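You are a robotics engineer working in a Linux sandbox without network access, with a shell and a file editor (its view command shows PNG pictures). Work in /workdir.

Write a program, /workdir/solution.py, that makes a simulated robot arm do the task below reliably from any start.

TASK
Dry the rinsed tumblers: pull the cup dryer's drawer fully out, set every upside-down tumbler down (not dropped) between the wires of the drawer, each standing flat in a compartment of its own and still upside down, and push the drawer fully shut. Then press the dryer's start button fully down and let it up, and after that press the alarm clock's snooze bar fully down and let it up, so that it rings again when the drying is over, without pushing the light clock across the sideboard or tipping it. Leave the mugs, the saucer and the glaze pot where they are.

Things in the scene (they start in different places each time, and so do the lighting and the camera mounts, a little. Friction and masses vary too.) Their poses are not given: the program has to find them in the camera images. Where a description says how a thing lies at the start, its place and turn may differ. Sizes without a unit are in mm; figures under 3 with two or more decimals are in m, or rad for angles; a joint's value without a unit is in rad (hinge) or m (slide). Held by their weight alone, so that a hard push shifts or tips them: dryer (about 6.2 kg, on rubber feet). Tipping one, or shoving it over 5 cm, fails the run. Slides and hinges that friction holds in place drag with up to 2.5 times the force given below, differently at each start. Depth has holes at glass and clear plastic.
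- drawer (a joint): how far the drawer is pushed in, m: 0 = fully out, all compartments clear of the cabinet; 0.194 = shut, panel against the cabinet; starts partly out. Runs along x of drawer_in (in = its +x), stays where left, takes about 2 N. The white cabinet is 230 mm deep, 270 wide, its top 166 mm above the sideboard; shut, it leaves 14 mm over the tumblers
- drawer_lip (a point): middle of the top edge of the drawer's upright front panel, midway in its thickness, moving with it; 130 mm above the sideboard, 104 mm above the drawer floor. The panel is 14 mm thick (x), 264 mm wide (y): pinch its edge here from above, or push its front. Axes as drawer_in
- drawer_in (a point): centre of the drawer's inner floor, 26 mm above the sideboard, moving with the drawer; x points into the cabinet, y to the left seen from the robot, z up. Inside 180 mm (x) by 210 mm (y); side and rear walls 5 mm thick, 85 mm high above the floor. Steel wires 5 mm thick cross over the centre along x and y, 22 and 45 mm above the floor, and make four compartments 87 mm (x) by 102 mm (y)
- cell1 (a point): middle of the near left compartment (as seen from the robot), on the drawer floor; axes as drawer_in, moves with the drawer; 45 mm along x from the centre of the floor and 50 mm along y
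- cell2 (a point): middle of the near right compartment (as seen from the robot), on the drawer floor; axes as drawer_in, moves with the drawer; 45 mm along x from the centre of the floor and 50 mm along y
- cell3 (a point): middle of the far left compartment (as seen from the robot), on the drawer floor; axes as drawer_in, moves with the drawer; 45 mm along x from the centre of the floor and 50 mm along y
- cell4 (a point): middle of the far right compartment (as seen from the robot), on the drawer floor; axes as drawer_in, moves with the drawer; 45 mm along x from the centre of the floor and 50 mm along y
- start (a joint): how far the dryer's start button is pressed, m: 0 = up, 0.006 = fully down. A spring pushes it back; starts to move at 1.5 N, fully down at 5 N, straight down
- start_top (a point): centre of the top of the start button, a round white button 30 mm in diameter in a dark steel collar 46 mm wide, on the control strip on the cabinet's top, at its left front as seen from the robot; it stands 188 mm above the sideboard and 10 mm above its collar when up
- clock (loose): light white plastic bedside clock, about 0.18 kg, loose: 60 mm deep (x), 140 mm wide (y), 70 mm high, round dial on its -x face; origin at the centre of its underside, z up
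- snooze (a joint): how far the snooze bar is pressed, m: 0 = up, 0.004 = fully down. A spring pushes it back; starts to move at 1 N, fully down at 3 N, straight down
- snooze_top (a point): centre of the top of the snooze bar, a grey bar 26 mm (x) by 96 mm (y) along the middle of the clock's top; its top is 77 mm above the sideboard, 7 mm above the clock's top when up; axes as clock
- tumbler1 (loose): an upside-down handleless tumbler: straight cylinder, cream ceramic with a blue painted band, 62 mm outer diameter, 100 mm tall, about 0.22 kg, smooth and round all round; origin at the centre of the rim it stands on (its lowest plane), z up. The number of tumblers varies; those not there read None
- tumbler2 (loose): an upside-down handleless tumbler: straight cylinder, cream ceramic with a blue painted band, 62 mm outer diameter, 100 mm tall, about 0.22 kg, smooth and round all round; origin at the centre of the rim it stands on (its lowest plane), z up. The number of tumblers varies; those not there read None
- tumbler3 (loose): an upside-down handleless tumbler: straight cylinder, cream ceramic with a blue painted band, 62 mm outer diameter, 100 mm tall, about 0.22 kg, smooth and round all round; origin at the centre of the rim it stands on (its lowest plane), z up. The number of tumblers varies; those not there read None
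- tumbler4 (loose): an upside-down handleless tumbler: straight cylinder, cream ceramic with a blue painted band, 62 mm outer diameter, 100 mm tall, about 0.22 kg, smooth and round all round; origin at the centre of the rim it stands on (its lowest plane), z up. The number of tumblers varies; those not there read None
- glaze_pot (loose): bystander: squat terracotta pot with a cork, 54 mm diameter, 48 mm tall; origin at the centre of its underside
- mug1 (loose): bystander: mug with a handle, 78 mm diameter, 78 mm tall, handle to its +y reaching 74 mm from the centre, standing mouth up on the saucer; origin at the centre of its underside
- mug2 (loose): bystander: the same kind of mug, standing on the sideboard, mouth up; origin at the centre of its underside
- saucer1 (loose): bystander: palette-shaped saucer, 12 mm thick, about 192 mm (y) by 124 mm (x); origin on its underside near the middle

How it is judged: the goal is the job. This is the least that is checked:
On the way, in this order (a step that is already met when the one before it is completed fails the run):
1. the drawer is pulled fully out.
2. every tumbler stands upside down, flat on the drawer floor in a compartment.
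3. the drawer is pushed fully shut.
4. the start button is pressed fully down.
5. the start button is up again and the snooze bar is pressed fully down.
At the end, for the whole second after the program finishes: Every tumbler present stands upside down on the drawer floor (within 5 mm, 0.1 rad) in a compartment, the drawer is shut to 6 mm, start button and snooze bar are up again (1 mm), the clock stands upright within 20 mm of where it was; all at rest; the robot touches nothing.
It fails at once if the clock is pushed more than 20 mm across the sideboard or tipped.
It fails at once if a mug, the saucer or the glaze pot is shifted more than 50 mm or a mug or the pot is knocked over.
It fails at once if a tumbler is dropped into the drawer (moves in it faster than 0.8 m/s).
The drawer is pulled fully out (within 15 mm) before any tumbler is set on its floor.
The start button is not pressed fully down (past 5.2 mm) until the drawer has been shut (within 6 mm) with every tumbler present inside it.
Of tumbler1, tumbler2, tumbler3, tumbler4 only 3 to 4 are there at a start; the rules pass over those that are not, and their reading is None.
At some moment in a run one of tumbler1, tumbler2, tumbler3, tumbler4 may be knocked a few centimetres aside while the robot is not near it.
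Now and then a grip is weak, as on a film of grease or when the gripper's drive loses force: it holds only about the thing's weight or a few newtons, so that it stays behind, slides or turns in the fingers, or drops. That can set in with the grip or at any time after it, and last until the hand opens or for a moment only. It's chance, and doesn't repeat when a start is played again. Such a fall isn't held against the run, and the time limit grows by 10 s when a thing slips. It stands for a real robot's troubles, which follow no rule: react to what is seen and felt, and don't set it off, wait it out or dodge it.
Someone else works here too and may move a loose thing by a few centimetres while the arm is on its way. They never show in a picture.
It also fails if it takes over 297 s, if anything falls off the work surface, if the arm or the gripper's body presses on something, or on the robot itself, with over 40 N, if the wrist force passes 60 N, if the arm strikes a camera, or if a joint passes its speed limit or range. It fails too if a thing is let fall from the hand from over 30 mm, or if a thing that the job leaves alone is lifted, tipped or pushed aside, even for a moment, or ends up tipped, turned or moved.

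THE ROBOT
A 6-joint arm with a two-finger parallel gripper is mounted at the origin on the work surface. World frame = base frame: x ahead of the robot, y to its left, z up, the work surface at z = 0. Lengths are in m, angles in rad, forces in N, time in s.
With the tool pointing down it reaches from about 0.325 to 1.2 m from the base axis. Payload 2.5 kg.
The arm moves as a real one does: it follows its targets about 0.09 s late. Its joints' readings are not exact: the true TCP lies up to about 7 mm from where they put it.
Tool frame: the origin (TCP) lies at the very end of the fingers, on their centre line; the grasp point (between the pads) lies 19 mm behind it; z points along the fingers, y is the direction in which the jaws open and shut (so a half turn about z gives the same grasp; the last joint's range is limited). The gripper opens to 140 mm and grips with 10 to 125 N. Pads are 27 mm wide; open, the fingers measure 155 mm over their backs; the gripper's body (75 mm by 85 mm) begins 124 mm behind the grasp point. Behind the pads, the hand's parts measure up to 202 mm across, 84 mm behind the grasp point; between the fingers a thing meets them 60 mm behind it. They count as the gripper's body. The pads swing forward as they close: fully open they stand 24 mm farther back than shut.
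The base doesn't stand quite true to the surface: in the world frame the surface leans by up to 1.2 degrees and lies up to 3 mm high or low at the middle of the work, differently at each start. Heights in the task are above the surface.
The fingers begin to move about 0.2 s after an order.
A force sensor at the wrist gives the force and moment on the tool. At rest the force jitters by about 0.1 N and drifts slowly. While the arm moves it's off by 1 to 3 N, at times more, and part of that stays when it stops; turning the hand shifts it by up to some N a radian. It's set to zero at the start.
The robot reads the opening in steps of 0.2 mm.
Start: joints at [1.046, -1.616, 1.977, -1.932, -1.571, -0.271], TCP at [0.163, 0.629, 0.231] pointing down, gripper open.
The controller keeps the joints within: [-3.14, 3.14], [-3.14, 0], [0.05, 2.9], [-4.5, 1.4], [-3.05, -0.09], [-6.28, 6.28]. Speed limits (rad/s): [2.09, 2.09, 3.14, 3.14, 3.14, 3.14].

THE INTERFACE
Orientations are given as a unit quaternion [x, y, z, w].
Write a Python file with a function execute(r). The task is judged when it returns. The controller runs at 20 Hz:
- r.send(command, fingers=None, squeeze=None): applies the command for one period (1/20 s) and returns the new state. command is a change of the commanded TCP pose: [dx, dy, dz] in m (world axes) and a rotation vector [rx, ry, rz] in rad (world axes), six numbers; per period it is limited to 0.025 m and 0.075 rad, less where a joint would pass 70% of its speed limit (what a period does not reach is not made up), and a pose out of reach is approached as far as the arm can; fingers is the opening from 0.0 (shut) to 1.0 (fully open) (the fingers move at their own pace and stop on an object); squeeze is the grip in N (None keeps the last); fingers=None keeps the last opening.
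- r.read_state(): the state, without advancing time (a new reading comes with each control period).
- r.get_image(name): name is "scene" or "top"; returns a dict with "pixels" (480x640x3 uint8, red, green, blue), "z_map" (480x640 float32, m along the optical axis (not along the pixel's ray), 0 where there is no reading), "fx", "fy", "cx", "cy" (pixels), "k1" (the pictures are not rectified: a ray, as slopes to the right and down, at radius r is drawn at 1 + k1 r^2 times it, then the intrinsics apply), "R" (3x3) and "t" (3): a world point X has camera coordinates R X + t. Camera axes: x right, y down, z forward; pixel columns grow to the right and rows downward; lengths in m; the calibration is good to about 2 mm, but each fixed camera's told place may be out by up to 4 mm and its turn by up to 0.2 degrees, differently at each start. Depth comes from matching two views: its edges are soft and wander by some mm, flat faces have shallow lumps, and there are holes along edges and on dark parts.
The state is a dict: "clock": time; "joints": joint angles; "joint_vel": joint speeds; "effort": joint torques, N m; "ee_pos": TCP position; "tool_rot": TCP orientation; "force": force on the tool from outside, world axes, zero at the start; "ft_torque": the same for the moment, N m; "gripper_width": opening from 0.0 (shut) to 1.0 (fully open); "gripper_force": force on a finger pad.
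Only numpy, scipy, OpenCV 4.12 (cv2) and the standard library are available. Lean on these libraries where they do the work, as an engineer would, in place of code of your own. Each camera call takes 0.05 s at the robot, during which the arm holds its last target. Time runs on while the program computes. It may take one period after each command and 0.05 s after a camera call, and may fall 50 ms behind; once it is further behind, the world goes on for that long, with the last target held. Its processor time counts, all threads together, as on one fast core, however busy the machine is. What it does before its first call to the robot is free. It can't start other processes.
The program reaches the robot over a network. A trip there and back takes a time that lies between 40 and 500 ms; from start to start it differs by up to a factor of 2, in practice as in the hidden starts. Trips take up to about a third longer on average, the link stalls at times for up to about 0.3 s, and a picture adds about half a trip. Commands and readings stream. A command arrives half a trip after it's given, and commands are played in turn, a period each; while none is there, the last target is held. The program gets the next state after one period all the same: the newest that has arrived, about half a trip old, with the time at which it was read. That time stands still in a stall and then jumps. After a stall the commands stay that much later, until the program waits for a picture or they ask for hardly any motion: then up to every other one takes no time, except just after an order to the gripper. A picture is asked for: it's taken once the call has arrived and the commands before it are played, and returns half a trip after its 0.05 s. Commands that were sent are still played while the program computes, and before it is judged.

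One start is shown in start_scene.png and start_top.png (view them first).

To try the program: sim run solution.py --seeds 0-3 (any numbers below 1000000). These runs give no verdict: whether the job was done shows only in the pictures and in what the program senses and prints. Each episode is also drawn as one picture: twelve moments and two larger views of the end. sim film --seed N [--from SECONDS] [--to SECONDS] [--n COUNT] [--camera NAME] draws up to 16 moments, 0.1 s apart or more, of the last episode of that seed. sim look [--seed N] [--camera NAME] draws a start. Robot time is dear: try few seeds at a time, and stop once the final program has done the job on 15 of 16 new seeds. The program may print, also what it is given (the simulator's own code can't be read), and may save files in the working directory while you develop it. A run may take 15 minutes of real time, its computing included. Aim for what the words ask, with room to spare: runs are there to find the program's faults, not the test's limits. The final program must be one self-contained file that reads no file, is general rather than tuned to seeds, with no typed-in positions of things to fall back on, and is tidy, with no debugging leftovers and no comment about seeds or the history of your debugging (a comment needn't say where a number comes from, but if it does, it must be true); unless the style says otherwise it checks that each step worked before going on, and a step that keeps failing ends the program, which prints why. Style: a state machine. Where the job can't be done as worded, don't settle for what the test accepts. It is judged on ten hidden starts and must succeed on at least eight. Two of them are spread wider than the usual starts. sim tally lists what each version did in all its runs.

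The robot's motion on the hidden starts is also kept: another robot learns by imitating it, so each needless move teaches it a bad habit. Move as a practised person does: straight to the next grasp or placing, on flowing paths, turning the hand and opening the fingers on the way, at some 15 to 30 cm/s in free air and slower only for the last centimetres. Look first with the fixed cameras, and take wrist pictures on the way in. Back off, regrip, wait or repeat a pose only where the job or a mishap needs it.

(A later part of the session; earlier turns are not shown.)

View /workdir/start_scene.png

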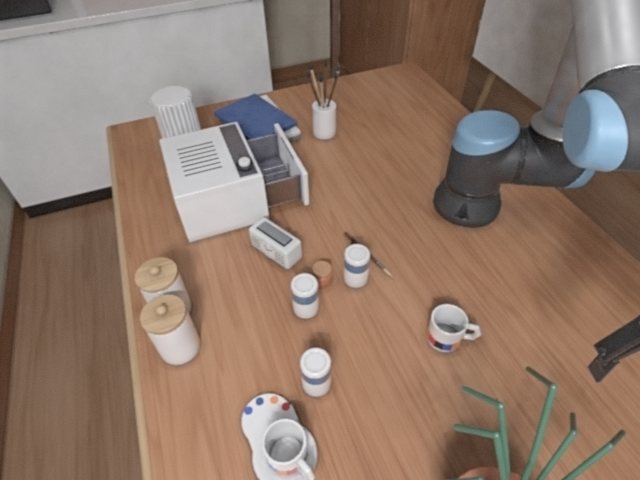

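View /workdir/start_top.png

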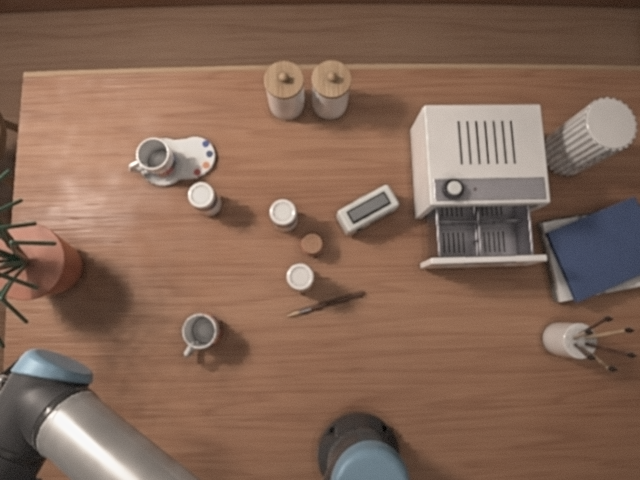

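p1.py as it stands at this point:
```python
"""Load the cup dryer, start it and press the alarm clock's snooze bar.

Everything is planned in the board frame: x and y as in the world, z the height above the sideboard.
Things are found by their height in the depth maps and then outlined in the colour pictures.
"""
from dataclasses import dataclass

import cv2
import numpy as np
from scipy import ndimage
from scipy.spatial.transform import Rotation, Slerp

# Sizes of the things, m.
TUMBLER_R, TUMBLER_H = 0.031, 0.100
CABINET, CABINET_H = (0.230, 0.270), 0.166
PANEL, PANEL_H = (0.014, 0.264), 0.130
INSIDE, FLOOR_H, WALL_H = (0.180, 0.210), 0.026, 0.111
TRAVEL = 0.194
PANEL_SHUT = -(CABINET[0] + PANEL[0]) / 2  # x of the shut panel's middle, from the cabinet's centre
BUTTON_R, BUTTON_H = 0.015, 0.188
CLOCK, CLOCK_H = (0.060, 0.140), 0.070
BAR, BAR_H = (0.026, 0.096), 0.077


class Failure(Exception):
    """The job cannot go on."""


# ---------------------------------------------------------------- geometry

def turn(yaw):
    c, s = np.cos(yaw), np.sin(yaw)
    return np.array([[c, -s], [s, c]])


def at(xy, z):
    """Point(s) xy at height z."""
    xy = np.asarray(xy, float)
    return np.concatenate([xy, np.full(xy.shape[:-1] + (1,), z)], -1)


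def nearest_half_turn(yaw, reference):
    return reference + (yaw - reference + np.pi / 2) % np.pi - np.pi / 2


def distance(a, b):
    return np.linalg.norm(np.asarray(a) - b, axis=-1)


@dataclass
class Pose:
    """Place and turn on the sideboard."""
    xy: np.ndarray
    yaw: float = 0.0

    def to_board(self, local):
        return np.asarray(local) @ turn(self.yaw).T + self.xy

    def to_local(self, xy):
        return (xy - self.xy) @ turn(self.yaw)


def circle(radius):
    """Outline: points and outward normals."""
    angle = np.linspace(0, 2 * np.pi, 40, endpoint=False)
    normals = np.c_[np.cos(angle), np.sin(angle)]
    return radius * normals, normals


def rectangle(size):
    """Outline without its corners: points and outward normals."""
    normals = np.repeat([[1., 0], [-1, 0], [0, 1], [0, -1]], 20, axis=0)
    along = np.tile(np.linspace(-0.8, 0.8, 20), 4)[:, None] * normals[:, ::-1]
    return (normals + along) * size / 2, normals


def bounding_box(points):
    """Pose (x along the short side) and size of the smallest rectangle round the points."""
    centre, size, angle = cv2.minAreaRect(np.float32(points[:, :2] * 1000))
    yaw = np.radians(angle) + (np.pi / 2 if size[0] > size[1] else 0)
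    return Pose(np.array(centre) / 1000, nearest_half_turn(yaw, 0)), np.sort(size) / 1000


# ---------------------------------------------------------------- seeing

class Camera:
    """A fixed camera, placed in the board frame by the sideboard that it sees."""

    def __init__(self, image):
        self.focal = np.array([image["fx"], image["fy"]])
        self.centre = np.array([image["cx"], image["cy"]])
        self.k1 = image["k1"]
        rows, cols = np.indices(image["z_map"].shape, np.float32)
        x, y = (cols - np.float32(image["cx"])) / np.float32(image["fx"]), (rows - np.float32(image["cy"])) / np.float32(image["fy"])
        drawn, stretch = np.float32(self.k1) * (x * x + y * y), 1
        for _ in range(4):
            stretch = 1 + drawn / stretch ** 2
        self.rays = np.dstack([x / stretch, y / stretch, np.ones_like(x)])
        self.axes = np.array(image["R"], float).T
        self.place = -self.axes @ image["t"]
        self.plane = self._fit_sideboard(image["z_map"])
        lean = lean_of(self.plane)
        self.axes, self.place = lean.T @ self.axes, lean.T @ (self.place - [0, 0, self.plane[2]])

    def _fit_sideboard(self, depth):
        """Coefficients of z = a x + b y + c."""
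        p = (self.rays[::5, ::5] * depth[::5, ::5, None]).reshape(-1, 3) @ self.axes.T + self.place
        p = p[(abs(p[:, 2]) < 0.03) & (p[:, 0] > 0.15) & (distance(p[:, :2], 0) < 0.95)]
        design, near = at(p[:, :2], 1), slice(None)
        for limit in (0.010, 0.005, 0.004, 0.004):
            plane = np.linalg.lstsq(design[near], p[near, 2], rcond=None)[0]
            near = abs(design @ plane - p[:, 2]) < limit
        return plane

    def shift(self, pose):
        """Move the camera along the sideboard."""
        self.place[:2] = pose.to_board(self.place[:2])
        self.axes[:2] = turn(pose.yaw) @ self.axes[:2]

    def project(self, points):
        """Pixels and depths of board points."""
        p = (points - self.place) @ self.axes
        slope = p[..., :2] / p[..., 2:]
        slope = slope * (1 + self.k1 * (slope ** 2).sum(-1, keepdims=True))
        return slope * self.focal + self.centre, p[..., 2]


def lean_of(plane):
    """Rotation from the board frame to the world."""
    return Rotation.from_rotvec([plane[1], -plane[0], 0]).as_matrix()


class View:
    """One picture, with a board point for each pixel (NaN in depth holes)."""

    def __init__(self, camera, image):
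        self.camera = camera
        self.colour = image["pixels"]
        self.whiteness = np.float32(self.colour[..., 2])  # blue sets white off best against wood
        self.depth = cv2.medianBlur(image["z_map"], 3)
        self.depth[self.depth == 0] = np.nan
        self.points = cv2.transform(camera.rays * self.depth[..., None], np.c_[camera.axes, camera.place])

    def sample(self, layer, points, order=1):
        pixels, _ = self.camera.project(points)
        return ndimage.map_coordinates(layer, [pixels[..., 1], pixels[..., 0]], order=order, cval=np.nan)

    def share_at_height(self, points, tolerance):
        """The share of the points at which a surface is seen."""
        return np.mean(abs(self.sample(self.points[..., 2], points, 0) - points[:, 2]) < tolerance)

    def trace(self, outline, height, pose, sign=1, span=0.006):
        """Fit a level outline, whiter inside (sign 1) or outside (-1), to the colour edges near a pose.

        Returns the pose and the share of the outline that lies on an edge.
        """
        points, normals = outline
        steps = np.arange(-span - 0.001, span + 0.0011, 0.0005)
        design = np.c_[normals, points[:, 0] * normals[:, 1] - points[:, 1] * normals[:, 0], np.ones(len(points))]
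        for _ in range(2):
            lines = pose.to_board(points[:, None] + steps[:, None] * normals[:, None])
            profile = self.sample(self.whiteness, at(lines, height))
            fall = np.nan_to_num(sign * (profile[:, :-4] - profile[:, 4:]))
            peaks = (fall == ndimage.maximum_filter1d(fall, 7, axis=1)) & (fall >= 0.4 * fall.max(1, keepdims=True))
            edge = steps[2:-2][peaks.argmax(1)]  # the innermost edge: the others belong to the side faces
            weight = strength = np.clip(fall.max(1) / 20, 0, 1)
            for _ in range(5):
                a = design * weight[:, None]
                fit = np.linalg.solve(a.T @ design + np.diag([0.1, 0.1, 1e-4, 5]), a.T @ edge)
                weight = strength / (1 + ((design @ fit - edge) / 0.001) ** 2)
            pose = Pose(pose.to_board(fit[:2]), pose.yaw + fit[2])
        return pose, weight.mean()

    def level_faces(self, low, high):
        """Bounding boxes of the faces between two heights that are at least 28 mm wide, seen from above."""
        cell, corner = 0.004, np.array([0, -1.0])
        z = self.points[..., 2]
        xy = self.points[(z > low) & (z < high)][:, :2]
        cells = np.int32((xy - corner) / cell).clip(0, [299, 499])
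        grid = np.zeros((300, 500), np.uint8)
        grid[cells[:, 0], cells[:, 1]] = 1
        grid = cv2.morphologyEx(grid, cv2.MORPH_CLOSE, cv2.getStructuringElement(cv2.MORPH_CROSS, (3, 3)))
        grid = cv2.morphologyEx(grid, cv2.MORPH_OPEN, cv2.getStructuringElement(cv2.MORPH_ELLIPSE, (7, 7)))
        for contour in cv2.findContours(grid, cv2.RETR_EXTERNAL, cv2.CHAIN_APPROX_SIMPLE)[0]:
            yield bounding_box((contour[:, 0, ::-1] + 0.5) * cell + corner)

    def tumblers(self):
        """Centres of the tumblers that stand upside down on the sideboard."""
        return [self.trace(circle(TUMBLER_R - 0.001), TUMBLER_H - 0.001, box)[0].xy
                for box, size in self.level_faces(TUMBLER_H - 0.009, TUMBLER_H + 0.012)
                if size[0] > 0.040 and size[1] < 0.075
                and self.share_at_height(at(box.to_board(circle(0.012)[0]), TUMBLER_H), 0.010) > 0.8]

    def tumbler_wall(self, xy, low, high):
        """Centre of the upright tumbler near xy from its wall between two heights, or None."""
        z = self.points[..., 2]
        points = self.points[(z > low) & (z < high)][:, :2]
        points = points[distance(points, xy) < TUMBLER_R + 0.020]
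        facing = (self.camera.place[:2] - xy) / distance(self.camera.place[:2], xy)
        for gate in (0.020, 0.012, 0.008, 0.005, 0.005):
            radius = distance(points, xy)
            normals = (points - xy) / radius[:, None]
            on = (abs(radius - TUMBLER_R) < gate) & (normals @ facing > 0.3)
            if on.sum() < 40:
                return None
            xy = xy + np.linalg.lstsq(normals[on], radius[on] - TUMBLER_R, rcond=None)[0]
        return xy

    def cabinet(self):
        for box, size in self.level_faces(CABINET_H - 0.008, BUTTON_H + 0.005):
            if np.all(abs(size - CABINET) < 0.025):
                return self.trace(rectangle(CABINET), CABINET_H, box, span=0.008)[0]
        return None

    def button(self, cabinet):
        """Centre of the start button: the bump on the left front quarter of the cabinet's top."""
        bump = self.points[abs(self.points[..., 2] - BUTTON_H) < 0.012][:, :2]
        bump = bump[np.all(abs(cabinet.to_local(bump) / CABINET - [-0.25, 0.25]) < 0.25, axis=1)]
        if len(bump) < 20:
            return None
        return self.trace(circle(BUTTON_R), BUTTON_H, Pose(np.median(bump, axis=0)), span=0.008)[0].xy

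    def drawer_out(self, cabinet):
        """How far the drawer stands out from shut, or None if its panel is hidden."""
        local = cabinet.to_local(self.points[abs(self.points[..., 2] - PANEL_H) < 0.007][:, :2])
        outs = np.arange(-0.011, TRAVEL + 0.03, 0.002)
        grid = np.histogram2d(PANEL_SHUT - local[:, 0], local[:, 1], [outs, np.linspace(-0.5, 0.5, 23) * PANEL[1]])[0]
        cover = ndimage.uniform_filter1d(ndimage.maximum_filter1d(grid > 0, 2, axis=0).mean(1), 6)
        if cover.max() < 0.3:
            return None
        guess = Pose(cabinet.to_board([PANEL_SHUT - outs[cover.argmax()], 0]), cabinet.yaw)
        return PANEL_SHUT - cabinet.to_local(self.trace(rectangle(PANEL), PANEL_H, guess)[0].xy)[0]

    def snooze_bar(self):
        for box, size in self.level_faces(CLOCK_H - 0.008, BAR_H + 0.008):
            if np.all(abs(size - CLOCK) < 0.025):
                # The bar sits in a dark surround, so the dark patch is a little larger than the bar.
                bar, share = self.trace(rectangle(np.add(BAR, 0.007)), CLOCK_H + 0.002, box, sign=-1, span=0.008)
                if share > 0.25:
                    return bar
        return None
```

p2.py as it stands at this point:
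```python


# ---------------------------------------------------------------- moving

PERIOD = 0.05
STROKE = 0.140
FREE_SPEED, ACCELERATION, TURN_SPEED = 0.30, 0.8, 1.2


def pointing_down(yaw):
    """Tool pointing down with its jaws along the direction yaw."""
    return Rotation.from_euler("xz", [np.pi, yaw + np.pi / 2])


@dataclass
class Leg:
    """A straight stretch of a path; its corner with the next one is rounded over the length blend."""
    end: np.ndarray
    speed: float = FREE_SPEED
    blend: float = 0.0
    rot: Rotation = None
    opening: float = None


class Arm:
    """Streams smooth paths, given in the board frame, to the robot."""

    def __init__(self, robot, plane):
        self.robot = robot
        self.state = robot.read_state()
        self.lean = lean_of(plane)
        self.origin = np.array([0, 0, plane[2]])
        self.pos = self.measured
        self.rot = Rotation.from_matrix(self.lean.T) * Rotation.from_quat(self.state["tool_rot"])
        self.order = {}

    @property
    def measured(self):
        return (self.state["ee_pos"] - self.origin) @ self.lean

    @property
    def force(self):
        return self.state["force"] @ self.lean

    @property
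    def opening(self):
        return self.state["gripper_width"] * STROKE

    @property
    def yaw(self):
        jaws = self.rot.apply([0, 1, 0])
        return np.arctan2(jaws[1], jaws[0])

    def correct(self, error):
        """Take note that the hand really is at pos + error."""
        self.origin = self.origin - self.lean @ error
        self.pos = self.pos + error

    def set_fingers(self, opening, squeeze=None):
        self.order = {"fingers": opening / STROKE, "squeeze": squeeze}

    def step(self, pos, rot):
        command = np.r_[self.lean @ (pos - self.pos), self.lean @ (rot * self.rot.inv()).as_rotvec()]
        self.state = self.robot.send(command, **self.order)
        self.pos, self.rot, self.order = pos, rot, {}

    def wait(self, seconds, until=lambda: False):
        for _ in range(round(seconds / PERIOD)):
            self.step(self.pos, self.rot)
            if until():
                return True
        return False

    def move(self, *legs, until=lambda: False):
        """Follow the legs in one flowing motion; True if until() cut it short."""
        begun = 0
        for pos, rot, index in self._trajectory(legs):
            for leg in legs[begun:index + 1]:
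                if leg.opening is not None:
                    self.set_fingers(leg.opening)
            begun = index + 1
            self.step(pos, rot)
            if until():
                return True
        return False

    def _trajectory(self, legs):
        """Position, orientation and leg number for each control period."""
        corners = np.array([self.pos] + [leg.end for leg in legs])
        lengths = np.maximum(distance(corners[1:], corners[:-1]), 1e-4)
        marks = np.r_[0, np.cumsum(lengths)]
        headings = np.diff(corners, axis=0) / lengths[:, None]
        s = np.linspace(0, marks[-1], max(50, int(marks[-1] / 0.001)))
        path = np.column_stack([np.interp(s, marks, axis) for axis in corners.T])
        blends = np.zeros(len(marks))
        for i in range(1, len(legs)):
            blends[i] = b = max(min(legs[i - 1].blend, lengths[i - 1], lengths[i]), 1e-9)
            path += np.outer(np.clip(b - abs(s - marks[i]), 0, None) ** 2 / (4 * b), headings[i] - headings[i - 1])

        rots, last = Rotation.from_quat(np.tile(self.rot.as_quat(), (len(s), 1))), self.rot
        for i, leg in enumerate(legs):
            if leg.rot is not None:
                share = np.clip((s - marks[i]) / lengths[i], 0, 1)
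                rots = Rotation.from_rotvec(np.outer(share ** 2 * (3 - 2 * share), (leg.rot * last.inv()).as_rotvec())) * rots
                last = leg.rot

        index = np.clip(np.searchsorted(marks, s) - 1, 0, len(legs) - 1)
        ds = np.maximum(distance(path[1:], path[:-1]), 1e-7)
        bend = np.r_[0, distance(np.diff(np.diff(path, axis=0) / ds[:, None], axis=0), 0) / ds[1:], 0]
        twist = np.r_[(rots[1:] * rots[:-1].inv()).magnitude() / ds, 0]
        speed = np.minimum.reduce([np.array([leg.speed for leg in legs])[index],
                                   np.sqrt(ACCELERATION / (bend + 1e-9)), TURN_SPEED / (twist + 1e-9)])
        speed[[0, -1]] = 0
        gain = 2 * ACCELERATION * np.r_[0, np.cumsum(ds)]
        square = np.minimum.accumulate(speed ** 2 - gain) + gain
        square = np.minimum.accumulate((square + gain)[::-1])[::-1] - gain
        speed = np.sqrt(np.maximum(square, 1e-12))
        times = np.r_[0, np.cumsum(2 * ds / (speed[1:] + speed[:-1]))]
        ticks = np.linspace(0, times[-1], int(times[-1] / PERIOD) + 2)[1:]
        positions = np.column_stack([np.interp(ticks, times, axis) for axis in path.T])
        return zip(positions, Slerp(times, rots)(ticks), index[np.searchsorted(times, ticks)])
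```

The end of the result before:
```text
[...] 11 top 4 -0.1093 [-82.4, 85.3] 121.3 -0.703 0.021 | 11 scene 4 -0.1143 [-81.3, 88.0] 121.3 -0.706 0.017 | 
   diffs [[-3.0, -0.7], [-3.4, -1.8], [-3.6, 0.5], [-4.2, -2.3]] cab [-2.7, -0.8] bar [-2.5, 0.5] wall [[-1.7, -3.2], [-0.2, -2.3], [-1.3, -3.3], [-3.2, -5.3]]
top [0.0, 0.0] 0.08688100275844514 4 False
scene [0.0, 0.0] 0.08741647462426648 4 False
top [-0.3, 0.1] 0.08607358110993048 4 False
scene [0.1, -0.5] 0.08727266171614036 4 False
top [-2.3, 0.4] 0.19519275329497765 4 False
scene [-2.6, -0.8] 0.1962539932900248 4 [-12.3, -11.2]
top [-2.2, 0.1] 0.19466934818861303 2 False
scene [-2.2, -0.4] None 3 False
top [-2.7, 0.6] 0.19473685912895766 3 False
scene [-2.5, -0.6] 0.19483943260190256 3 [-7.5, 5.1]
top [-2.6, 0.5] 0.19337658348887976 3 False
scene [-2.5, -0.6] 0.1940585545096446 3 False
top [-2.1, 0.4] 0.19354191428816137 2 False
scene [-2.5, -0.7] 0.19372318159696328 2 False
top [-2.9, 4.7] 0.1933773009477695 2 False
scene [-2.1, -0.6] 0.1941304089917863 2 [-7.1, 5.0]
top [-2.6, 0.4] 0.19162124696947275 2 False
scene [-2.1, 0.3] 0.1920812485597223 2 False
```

```bash
cd /workdir; python3 - <<'E'
s=open('p1.py').read()
i=s.index('    def tumbler_wall(');j=s.index('    def cabinet(')
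s=s[:i]+'''    def hanging_tumbler(self, xy, bottom):
        """Centre and rim height of the tumbler that hangs in the hand near there, or None."""
        seen_radius = TUMBLER_R - 0.003  # soft depth flattens a round wall
        z = self.points[..., 2]
        points = self.points[(z > bottom - 0.045) & (z < bottom + 0.045)]
        points = points[distance(points[:, :2], xy) < TUMBLER_R + 0.020]
        facing = self.camera.direction_from(xy)
        for gate in (0.020, 0.012, 0.008, 0.005, 0.005):
            radius = distance(points[:, :2], xy)
            normals = (points[:, :2] - xy) / radius[:, None]
            wall = (abs(radius - seen_radius) < gate) & (normals @ facing > 0.3)
            used = wall & (points[:, 2] > bottom + 0.010)
            if used.sum() < 40:
                return None
            xy = xy + np.linalg.lstsq(normals[used], radius[used] - seen_radius, rcond=None)[0]
        return xy, np.percentile(points[wall & (normals @ facing > 0.8), 2], 2)

'''+s[j:]
s=s.replace('''    def shift(self, pose):
        """Move the camera along the sideboard."""
        self.place[:2] = pose.to_board(self.place[:2])
        self.axes[:2] = turn(pose.yaw) @ self.axes[:2]
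''','''    def direction_from(self, xy):
        """Level unit vector from a place towards the camera."""
        return (self.place[:2] - xy) / distance(self.place[:2], xy)
''')
s+='''

class Obstacles:
    """Points on everything that stands on the sideboard."""

    def __init__(self):
        self.points = np.empty((0, 3))

    def add(self, view, hand, ceiling):
        p = view.points[::2, ::2]
        p = p[(p[..., 2] > 0.02) & (p[..., 2] < ceiling)]
        reach = distance(p[:, :2], 0)
        on_hand = (distance(p[:, :2], hand[:2]) < 0.13) & (p[:, 2] > hand[2] - 0.04)
        self.points = np.vstack([self.points, p[(reach > 0.28) & (reach < 1.2) & (p[:, 0] > 0.1) & ~on_hand]])

    def clear(self, view):
        """Forget the points that the camera now sees through."""
        behind = view.sample(view.depth, self.points, 0) - view.camera.project(self.points)[1]
        self.points = self.points[~(behind > 0.02)]

    def remove(self, xy, radius):
        self.points = self.points[distance(self.points[:, :2], xy) > radius]

    def height(self, start, end, radius):
        """Height of the tallest thing within a radius of a stretch."""
        p, way = self.points[:, :2] - start, end - start
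        along = np.clip(p @ way / max(way @ way, 1e-9), 0, 1)
        heights = np.sort(self.points[distance(p, np.outer(along, way)) < radius, 2])
        return heights[-4] if len(heights) >= 4 else 0.0

    def room(self, grasp, tips, opening):
        """The least gap round a hand that comes down over the tumbler at the pose grasp until its tips are at a height."""
        reach = distance(self.points[:, :2], grasp.xy)
        p = self.points[(reach > TUMBLER_R + 0.009) & (reach < 0.16) & (self.points[:, 2] > tips - 0.015)]
        above_tips = p[:, 2] - tips
        half_size = np.c_[np.interp(above_tips, [0.03, 0.06, 0.10], [opening / 2 + 0.009, opening / 2 + 0.028, 0.095]),
                          np.interp(above_tips, [0.05, 0.11, 0.13], [0.014, 0.020, 0.045])]
        return distance(np.maximum(abs(grasp.to_local(p[:, :2])) - half_size, 0), 0).min(initial=1.0)
'''
open('p1.py','w').write(s)
s=open('p2.py').read()
s=s.replace('''    def move(self''','''    def grip(self, squeeze):
        """Shut the fingers until they stop; returns the width between them."""
        self.set_fingers(0.0, squeeze)
        widths = [self.opening]

        def stopped():
            if self.fresh:
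                widths.append(self.opening)
            return widths[0] - widths[-1] > 0.004 and np.ptp(widths[-3:]) < 0.0005

        self.wait(2.0, stopped)
        return self.opening

    def release(self, opening):
        self.set_fingers(opening)
        if not self.wait(2.0, lambda: self.opening > opening - 0.005):
            raise Failure("the fingers do not open")

    def feel(self, direction, reach, limit, free_force, lead=lambda resistance: 0.002):
        """Creep along a direction until the resistance passes a limit; returns where that was, or None.

        The speed falls to nearly nothing as the target gets lead(resistance) ahead of the latest reading,
        which bounds the overshoot into a hard stop however late the readings are.
        """
        direction = np.asarray(direction, float)
        start = self.pos
        while (self.pos - start) @ direction < reach:
            resistance = (free_force - self.force) @ direction
            ahead = (self.pos - self.measured) @ direction
            if resistance > limit:
                contact = self.measured
                self.step(self.pos - ahead * direction, self.rot)
                return contact
            speed = max(4 * (lead(resistance) - ahead), 0.0005)
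            self.step(self.pos + direction * speed * PERIOD, self.rot)
        return None

    def move(self''')
s=s.replace('''        self.state = self.robot.send(command, **self.order)
''','''        clock = self.state["clock"]
        self.state = self.robot.send(command, **self.order)
        self.fresh = self.state["clock"] > clock
''').replace("        self.order = {}\n","        self.order = {}\n        self.fresh = True\n",1)
open('p2.py','w').write(s)
E
cat > p3.py <<'E'


# ---------------------------------------------------------------- the job

DOWN = np.array([0.0, 0.0, -1.0])
PAD_WIDTH = 0.027
NEAREST_REACH = 0.36      # paths keep this far from the base axis
GRASP_H = 0.060           # TCP above the rim of a tumbler in the hand
CARRY_H = 0.170           # rim of a carried tumbler: clear of the drawer even if it slides in the fingers
CELLS = np.array([[-0.046, -0.049], [0.046, -0.049], [-0.046, 0.049], [0.046, 0.049]])  # in loading order
TRIES = 4


class Job:
    """The state machine: each state is a method that returns the next state."""

    def __init__(self, robot):
        self.robot = robot
        self.obstacles = Obstacles()
        self.setbacks = Counter()
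        self.filled = [False] * len(CELLS)
        self.floor_error = 0.0

    def run(self):
        state = self.survey
        while state:
            DBG('>', state.__name__, self.robot.read_state()["clock"])
            state = state()

    # ------------------------------------------------------------ helpers

    def retry(self, state, reason):
        self.setbacks[reason] += 1
        if self.setbacks[reason] >= TRIES:
            raise Failure(f"{reason}, {TRIES} times")
        print(f"Trying again: {reason}.")
        return state

    def look(self, name):
        view = View(self.cameras[name], self.robot.get_image(name))
        self.arm.state = self.robot.read_state()
        return view

    def lip(self, out):
        return self.cabinet.to_board([PANEL_SHUT - out, 0])

    def cell(self, index):
        return self.cabinet.to_board(CELLS[index] + [(INSIDE[0] - CABINET[0]) / 2 - self.out, 0])

    def take_stock(self, view):
        """Bring up to date what the picture shows; what is hidden in it stays as it was."""
        seen = [xy for xy in view.tumblers() if not self.in_dryer(xy)]
        hidden = [xy for xy in self.standing if view.hides(at(xy + circle(0.020)[0], TUMBLER_H))
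                  and all(distance(xy, other) > 1.8 * TUMBLER_R for other in seen)]
        for index in range(len(CELLS)):
            top = at(self.cell(index) + circle(0.010)[0], FLOOR_H + TUMBLER_H)
            if not view.hides(top):
                self.filled[index] = view.share_at_height(top, 0.008) > 0.6
        self.standing = seen + hidden[:max(0, self.count - sum(self.filled) - len(seen))]
        self.bar = view.snooze_bar() or self.bar
        out = view.drawer_out(self.cabinet)
        if out is not None and out < self.out - 0.005:
            self.out = out
        self.obstacles.clear(view)
        self.obstacles.add(view, self.arm.pos, PANEL_H + 0.005)
        DBG('  stock', np.round(seen, 4).tolist(), len(hidden), np.int8(self.filled), out)

    def in_dryer(self, xy):
        x, y = self.cabinet.to_local(xy)
        return PANEL_SHUT - self.out < x < CABINET[0] / 2 and abs(y) < INSIDE[1] / 2

    def way_to(self, xy, z, rot=None, opening=None, radius=0.075, hang=0.0, least=0.0, landing=FREE_SPEED):
        """Legs up, over whatever lies between and down again, for a load that hangs below the fingertips."""
        here = self.arm.pos
        stops = [here[:2], xy]
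        way = xy - here[:2]
        share = -here[:2] @ way / max(way @ way, 1e-9)
        closest = here[:2] + share * way
        if 0.1 < share < 0.9 and distance(closest, 0) < NEAREST_REACH:
            stops.insert(1, closest * (NEAREST_REACH + 0.03) / distance(closest, 0))
        tallest = max(self.obstacles.height(a, b, radius) for a, b in zip(stops, stops[1:]))
        cruise = max(tallest + 0.035, least) + hang
        heights = np.linspace(max(cruise, here[2]), max(cruise, z), len(stops))
        legs = [Leg(at(stop, height), blend=0.05) for stop, height in zip(stops, heights)]
        legs[1].opening, legs[-1].rot = opening, rot
        if z < cruise:
            legs.append(Leg(at(xy, z), landing))
        return legs if here[2] < cruise else legs[1:]

    def plan_grasp(self, xy, easiest_yaw):
        """(score, yaw, opening) of the grasp that keeps the fingers clear with the least turn of the hand."""
        return max((min(self.obstacles.room(Pose(xy, yaw), GRASP_H, opening), 0.020)
                    + 0.25 * opening - 0.003 * abs(yaw - easiest_yaw), yaw, opening)
                   for yaw in self.loading_yaw + np.radians(np.arange(-90, 91, 10)) for opening in (0.086, 0.100))

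    def press(self, xy, top, doubt, travel, preload, full, legs):
        """Follow the legs to just above a sprung button and press it to its stop; returns the stop's height or None."""
        arm = self.arm
        arm.move(*legs)
        arm.wait(0.6, lambda: distance(arm.measured, arm.pos) < 0.001)
        arm.wait(0.1)

        def lead(resistance):
            """Generous while the spring's force says that the stop is still far."""
            return 0.0008 + 1.3 * travel * np.clip((full - resistance - 0.8) / (full - preload), 0, 1)

        stop = arm.feel(DOWN, 2 * doubt + travel + 0.005, full + 3, arm.force, lead)
        DBG('  press', stop, top - travel)
        if stop is not None:
            arm.wait(0.15)
            if abs(stop[2] - (top - travel)) < doubt:
                return stop[2]
        arm.move(Leg(at(xy, top + 0.04)))
        return None

    # ------------------------------------------------------------ states

    def survey(self):
        images = {name: self.robot.get_image(name) for name in ("top", "scene")}
        self.cameras = {name: Camera(image) for name, image in images.items()}
        top, scene = (View(self.cameras[name], images[name]) for name in ("top", "scene"))
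        self.cabinet = top.cabinet()
        if self.cabinet is None:
            return self.retry(self.survey, "the dryer is not seen")

        # The top camera sets the frame; the scene camera is moved to agree with it.
        self.standing, from_side = top.tumblers(), scene.tumblers()
        gaps = [a - b for a in self.standing for b in from_side if distance(a, b) < TUMBLER_R]
        if cabinet := scene.cabinet():
            gaps += [self.cabinet.xy - cabinet.xy] * 3
        if gaps:
            self.cameras["scene"].place[:2] += np.mean(gaps, axis=0)
            scene = View(self.cameras["scene"], images["scene"])
        self.standing += [a for a in scene.tumblers() if all(distance(a, b) > TUMBLER_R for b in self.standing)]
        self.count = len(self.standing)
        self.button, self.out = top.button(self.cabinet), top.drawer_out(self.cabinet)
        self.bar = top.snooze_bar() or scene.snooze_bar()
        if self.button is None or self.out is None or self.bar is None:
            return self.retry(self.survey, "the start button, the drawer or the clock is not seen")
        if not 3 <= self.count <= len(CELLS):
            return self.retry(self.survey, "the tumblers seen are not three or four")

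        self.arm = Arm(self.robot, np.mean([camera.plane for camera in self.cameras.values()], axis=0))
        for view in (top, scene):
            self.obstacles.add(view, self.arm.pos, 0.32)
        self.inwards = at(turn(self.cabinet.yaw)[:, 0], 0)
        self.pinch_yaw = nearest_half_turn(self.cabinet.yaw, self.arm.yaw)
        self.loading_yaw = self.pinch_yaw + np.pi / 2
        DBG('  survey', self.cabinet, self.out, np.round(self.standing, 4).tolist())
        return self.open_drawer

    def open_drawer(self):
        arm, height = self.arm, PANEL_H - 0.024
        arm.move(*self.way_to(self.lip(self.out), height, pointing_down(self.pinch_yaw), 0.048, landing=0.15))
        free_force = arm.force
        pinched = abs(arm.grip(12) - PANEL[1 - 1]) < 0.004
        # The pinch has centred the panel on the hand, so the picture also tells where the hand really is.
        out = self.look("scene").drawer_out(self.cabinet)
        stop = None
        if pinched and out is not None:
            arm.correct((self.out - out) * self.inwards)
            DBG('  pinch', self.out - out)
            jammed = arm.move(Leg(at(self.lip(max(out, TRAVEL - 0.004)), height), 0.15),
                              until=lambda: distance(arm.force, free_force) > 25)
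            if not jammed:
                stop = arm.feel(-self.inwards, 0.012, 8, free_force)
        pinched = abs(arm.opening - PANEL[0]) < 0.003
        arm.release(0.036)
        if pinched and stop is not None:
            error = (at(self.lip(TRAVEL), height) - stop) @ self.inwards
            DBG('  stop', error)
            arm.correct(error * self.inwards)
            self.out = TRAVEL
            return self.approach
        out = self.look("scene").drawer_out(self.cabinet)
        self.out = self.out if out is None else out
        return self.retry(self.open_drawer, "the drawer did not come out to its stop")

    def approach(self):
        """Go to the next tumbler, stopping just behind it as the scene camera sees it for a last look."""
        arm = self.arm
        if sum(self.filled) == self.count:
            return self.check_load
        if not self.standing:
            return self.search
        if self.out < TRAVEL - 0.008:
            return self.retry(self.open_drawer, "the drawer has slid in")
        plans = [self.plan_grasp(xy, self.loading_yaw) for xy in self.standing]
        best = np.argmax([plan[0] - 0.005 * distance(xy, arm.pos[:2]) for plan, xy in zip(plans, self.standing)])
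        xy, (_, yaw, opening) = self.standing[best], plans[best]
        behind = xy - 0.06 * self.cameras["scene"].direction_from(xy)
        height = max(PANEL_H, self.obstacles.height(behind, behind, 0.075)) + 0.035
        arm.move(*self.way_to(behind, height, pointing_down(yaw), opening, least=PANEL_H + 0.035))
        view = self.look("scene")
        self.take_stock(view)
        near = [other for other in view.tumblers() if distance(other, xy) < 0.08]
        if not near:
            return self.retry(self.search, "a tumbler is not where it was")
        self.target = Pose(min(near, key=lambda other: distance(other, xy)), yaw)
        return self.grasp

    def grasp(self):
        arm, xy = self.arm, self.target.xy
        _, yaw, opening = self.plan_grasp(xy, self.target.yaw)
        DBG('  grasp', xy, yaw - self.loading_yaw, opening, self.obstacles.room(Pose(xy, yaw), GRASP_H, opening))
        arm.move(*self.way_to(xy, GRASP_H, pointing_down(yaw), opening, least=TUMBLER_H + 0.045, landing=0.16))
        if abs(arm.grip(15) - 2 * TUMBLER_R) > 0.005:
            arm.release(opening)
            return self.retry(self.search, "the fingers missed a tumbler")
        self.standing = [other for other in self.standing if distance(other, xy) > TUMBLER_R]
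        self.obstacles.remove(xy, TUMBLER_R + 0.009)
        return self.carry

    def carry(self):
        """Bring the tumbler over a free compartment and see how it hangs in the hand."""
        arm, rim = self.arm, PANEL_H + 0.030
        self.slot = self.filled.index(False)
        legs = self.way_to(self.cell(self.slot), rim + GRASP_H, pointing_down(self.loading_yaw),
                           radius=0.045, hang=GRASP_H, least=CARRY_H)
        if arm.move(*legs, until=self.lost):
            return self.retry(self.search, "a tumbler slipped from the fingers")
        view = self.look("scene")
        hanging = view.hanging_tumbler(arm.pos[:2], rim)
        if hanging is None:
            return self.retry(self.carry, "the tumbler is not seen in the hand")
        self.take_stock(view)
        along, across = (hanging[0] - arm.pos[:2]) @ turn(self.cabinet.yaw)
        DBG('  hang', along, across, hanging[1] - rim)
        # The jaws centre the tumbler across the drawer, so an offset that way is the hand's own.
        arm.correct(at(turn(self.cabinet.yaw) @ [0, across], 0))
        self.in_hand = along * self.inwards[:2]
        self.slid = rim - hanging[1] if rim - hanging[1] > 0.007 else 0.0
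        return self.set_down

    def lost(self):
        return self.arm.opening < 2 * TUMBLER_R - 0.010

    def set_down(self):
        arm, free_force = self.arm, self.arm.force
        xy, floor = self.cell(self.slot) - self.in_hand, FLOOR_H + GRASP_H + self.floor_error
        hover = floor + 0.004 + 1.2 * self.slid
        arm.move(Leg(at(xy, arm.pos[2] - 0.020), 0.16, 0.01), Leg(at(xy, hover), 0.16),
                 until=lambda: arm.force[2] - free_force[2] > 6 or self.lost())
        contact = None if self.lost() else arm.feel(DOWN, hover - floor + 0.012, 3, free_force)
        DBG('  contact', contact, floor)
        if self.lost():
            return self.retry(self.search, "a tumbler slipped from the fingers")
        if contact is None or contact[2] > floor + TUMBLER_H - GRASP_H:
            return self.retry(self.carry, "a tumbler did not come down on the drawer floor")
        if abs(contact[2] - floor) < 0.004:
            self.floor_error += (contact[2] - floor) / 2
        arm.release(2 * TUMBLER_R + 0.014)
        self.filled[self.slot] = True
        return self.approach

    def search(self):
        """After a mishap, account for every tumbler: from where the hand is, or else with the arm out of the way."""
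        arm = self.arm
        for xy in (arm.pos[:2], self.lip(TRAVEL + 0.03)):
            arm.move(*self.way_to(xy, max(arm.pos[2], 0.22)))
            for name in ("top", "scene"):
                self.take_stock(self.look(name))
            if len(self.standing) + sum(self.filled) == self.count:
                return self.approach
        return self.retry(self.approach, "a tumbler is missing")

    def check_load(self):
        """From in front of the panel, where the push starts, see that every tumbler stands in its compartment."""
        start = self.lip(self.out + (PANEL[0] + PAD_WIDTH) / 2 + 0.015)
        self.arm.move(*self.way_to(start, PANEL_H - 0.025, opening=0.0, radius=0.04, least=PANEL_H + 0.035, landing=0.15))
        self.take_stock(self.look("scene"))
        if sum(self.filled) < self.count:
            return self.retry(self.search, "a tumbler does not stand in its compartment")
        return self.shut_drawer

    def shut_drawer(self):
        arm, free_force = self.arm, self.arm.force
        shut = at(self.lip((PANEL[0] + PAD_WIDTH) / 2), arm.pos[2])
        arm.move(Leg(arm.pos + 0.020 * self.inwards, 0.05), Leg(shut - 0.005 * self.inwards, 0.15),
                 until=lambda: distance(arm.force, free_force) > 25)
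        stop = arm.feel(self.inwards, distance(shut, arm.pos) + 0.008, 9, free_force)
        DBG('  shut', stop is not None and (shut - stop) @ self.inwards)
        if stop is None or (shut - stop) @ self.inwards > 0.004:
            arm.move(Leg(arm.pos - 0.025 * self.inwards))
            out = self.look("scene").drawer_out(self.cabinet)
            if out is None or out > 0.004:
                return self.retry(self.shut_drawer, "the drawer did not shut")
        return self.press_start

    def press_start(self):
        arm, doubt, travel = self.arm, 0.013, 0.006
        over = BUTTON_H + 0.035
        legs = [Leg(at(self.button, over), blend=0.02), Leg(at(self.button, BUTTON_H + doubt), 0.15)]
        if arm.pos[2] < CABINET_H:
            legs.insert(0, Leg(at((arm.pos - 0.02 * self.inwards)[:2], over), blend=0.035))
        stop = self.press(self.button, BUTTON_H, doubt, travel, 1.5, 5.0, legs)
        if stop is None:
            return self.retry(self.press_start, "the start button did not go down")
        arm.correct(np.array([0, 0, BUTTON_H - travel - stop]))
        return self.approach_clock

    def approach_clock(self):
        arm, xy = self.arm, self.bar.xy
        behind = xy - 0.03 * self.cameras["scene"].direction_from(xy)
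        height = max(BAR_H + 0.025, self.obstacles.height(behind, behind, 0.075)) + 0.035
        self.snooze_rot = pointing_down(self.plan_snooze())
        arm.move(*self.way_to(behind, height, self.snooze_rot, radius=0.05))
        self.bar = self.look("scene").snooze_bar() or self.look("top").snooze_bar()
        if self.bar is None:
            arm.move(*self.way_to(self.lip(TRAVEL / 2), 0.22))
            self.bar = self.look("top").snooze_bar()
        if self.bar is None:
            raise Failure("the clock is not seen")
        return self.press_snooze

    def plan_snooze(self):
        yaw = self.arm.yaw
        return yaw + max(np.radians(np.arange(-90, 91, 15)), key=lambda change: min(
            self.obstacles.room(Pose(self.bar.xy, yaw + change), BAR_H + 0.02, 0.0), 0.02) - 0.003 * abs(change))

    def press_snooze(self):
        arm, xy, doubt = self.arm, self.bar.xy, 0.007
        legs = self.way_to(xy, BAR_H + doubt, pointing_down(self.plan_snooze()), radius=0.03, landing=0.15)
        if self.press(xy, BAR_H, doubt, 0.004, 1.0, 3.0, legs) is None:
            return self.retry(self.approach_clock, "the snooze bar did not go down")
        arm.move(Leg(at(xy, BAR_H + 0.06)))
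        return None


def execute(r):
    try:
        Job(r).run()
        print("Done.")
    except Failure as failure:
        print(f"Stopped: {failure}.")
E
sed -i 's/PANEL\[1 - 1\]/PANEL[0]/' p3.py
sed -i 's/^from dataclasses/from collections import Counter\nfrom dataclasses/' p1.py
cat >> log.py <<'E'
np.set_printoptions(precision=4,suppress=True)
def DBG(*a): print(*[round(float(x),4) if isinstance(x,(float,np.floating)) else x for x in a])
E
cat p1.py p2.py p3.py log.py > dev.py; time sim run dev.py --seeds 1-2
```

```text
seed 1: ran (12.82 s, 0.17 s of it while the program computed)
  peaks (forces smoothed over 0.04 s; joint_speed as a share of its limit): {'wrist_N': 15.69, 'joint_speed': 0.41}
  printed:
    > survey 0.0
      survey Pose(xy=array([ 0.6903, -0.1834]), yaw=np.float64(0.10814505709701833)) 0.1136 [[0.6965, 0.1738], [0.4956, 0.3231], [0.4758, 0.0359], [0.3945, 0.3345]]
    > open_drawer 0.4167
      pinch -0.0069
      stop 0.0047
    > approach 8.775
    Traceback (most recent call last):
      File "/workdir/dev.py", line 790, in execute
        try:_execute(P())
            ~~~~~~~~^^^^^
      File "/workdir/dev.py", line 774, in execute
        Job(r).run()
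        ~~~~~~~~~~^^
      File "/workdir/dev.py", line 470, in run
        state = state()
      File "/workdir/dev.py", line 637, in approach
        self.take_stock(view)
        ~~~~~~~~~~~~~~~^^^^^^
      File "/workdir/dev.py", line 495, in take_stock
        hidden = [xy for xy in self.standing if view.hides(at(xy + circle(0.020)[0], TUMBLER_H))
                                                ^^^^^^^^^^
    AttributeError: 'View' object has no attribute 'hides'
    
    log 79816
seed 2: ran (12.75 s, 0.16 s of it while the program computed)
  peaks (forces smoothed over 0.04 s; joint_speed as a share of its limit): {'wrist_N': 17.35, 'joint_speed': 0.39}
  printed:
    > survey 0.0
      survey Pose(xy=array([ 0.6527, -0.2835]), yaw=np.float64(-0.09805106345701736)) 0.0972 [[0.5647, 0.0392], [0.5237, 0.1848], [0.5124, 0.3568], [0.4515, 0.1243]]
    > open_drawer 0.4167
      pinch 0.0013
      stop -0.0001
    > approach 8.0833
    Traceback (most recent call last):
      File "/workdir/dev.py", line 790, in execute
        try:_execute(P())
            ~~~~~~~~^^^^^
      File "/workdir/dev.py", line 774, in execute
        Job(r).run()
        ~~~~~~~~~~^^
      File "/workdir/dev.py", line 470, in run
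        state = state()
      File "/workdir/dev.py", line 637, in approach
        self.take_stock(view)
        ~~~~~~~~~~~~~~~^^^^^^
      File "/workdir/dev.py", line 495, in take_stock
        hidden = [xy for xy in self.standing if view.hides(at(xy + circle(0.020)[0], TUMBLER_H))
                                                ^^^^^^^^^^
    AttributeError: 'View' object has no attribute 'hides'
    
    log 62489
seed 1 drawn, picture: /workdir/pics/film_15_1.png
seed 2 drawn, picture: /workdir/pics/film_15_2.png
2 run

real	0m12.371s
user	0m0.023s
sys	0m0.009s
```

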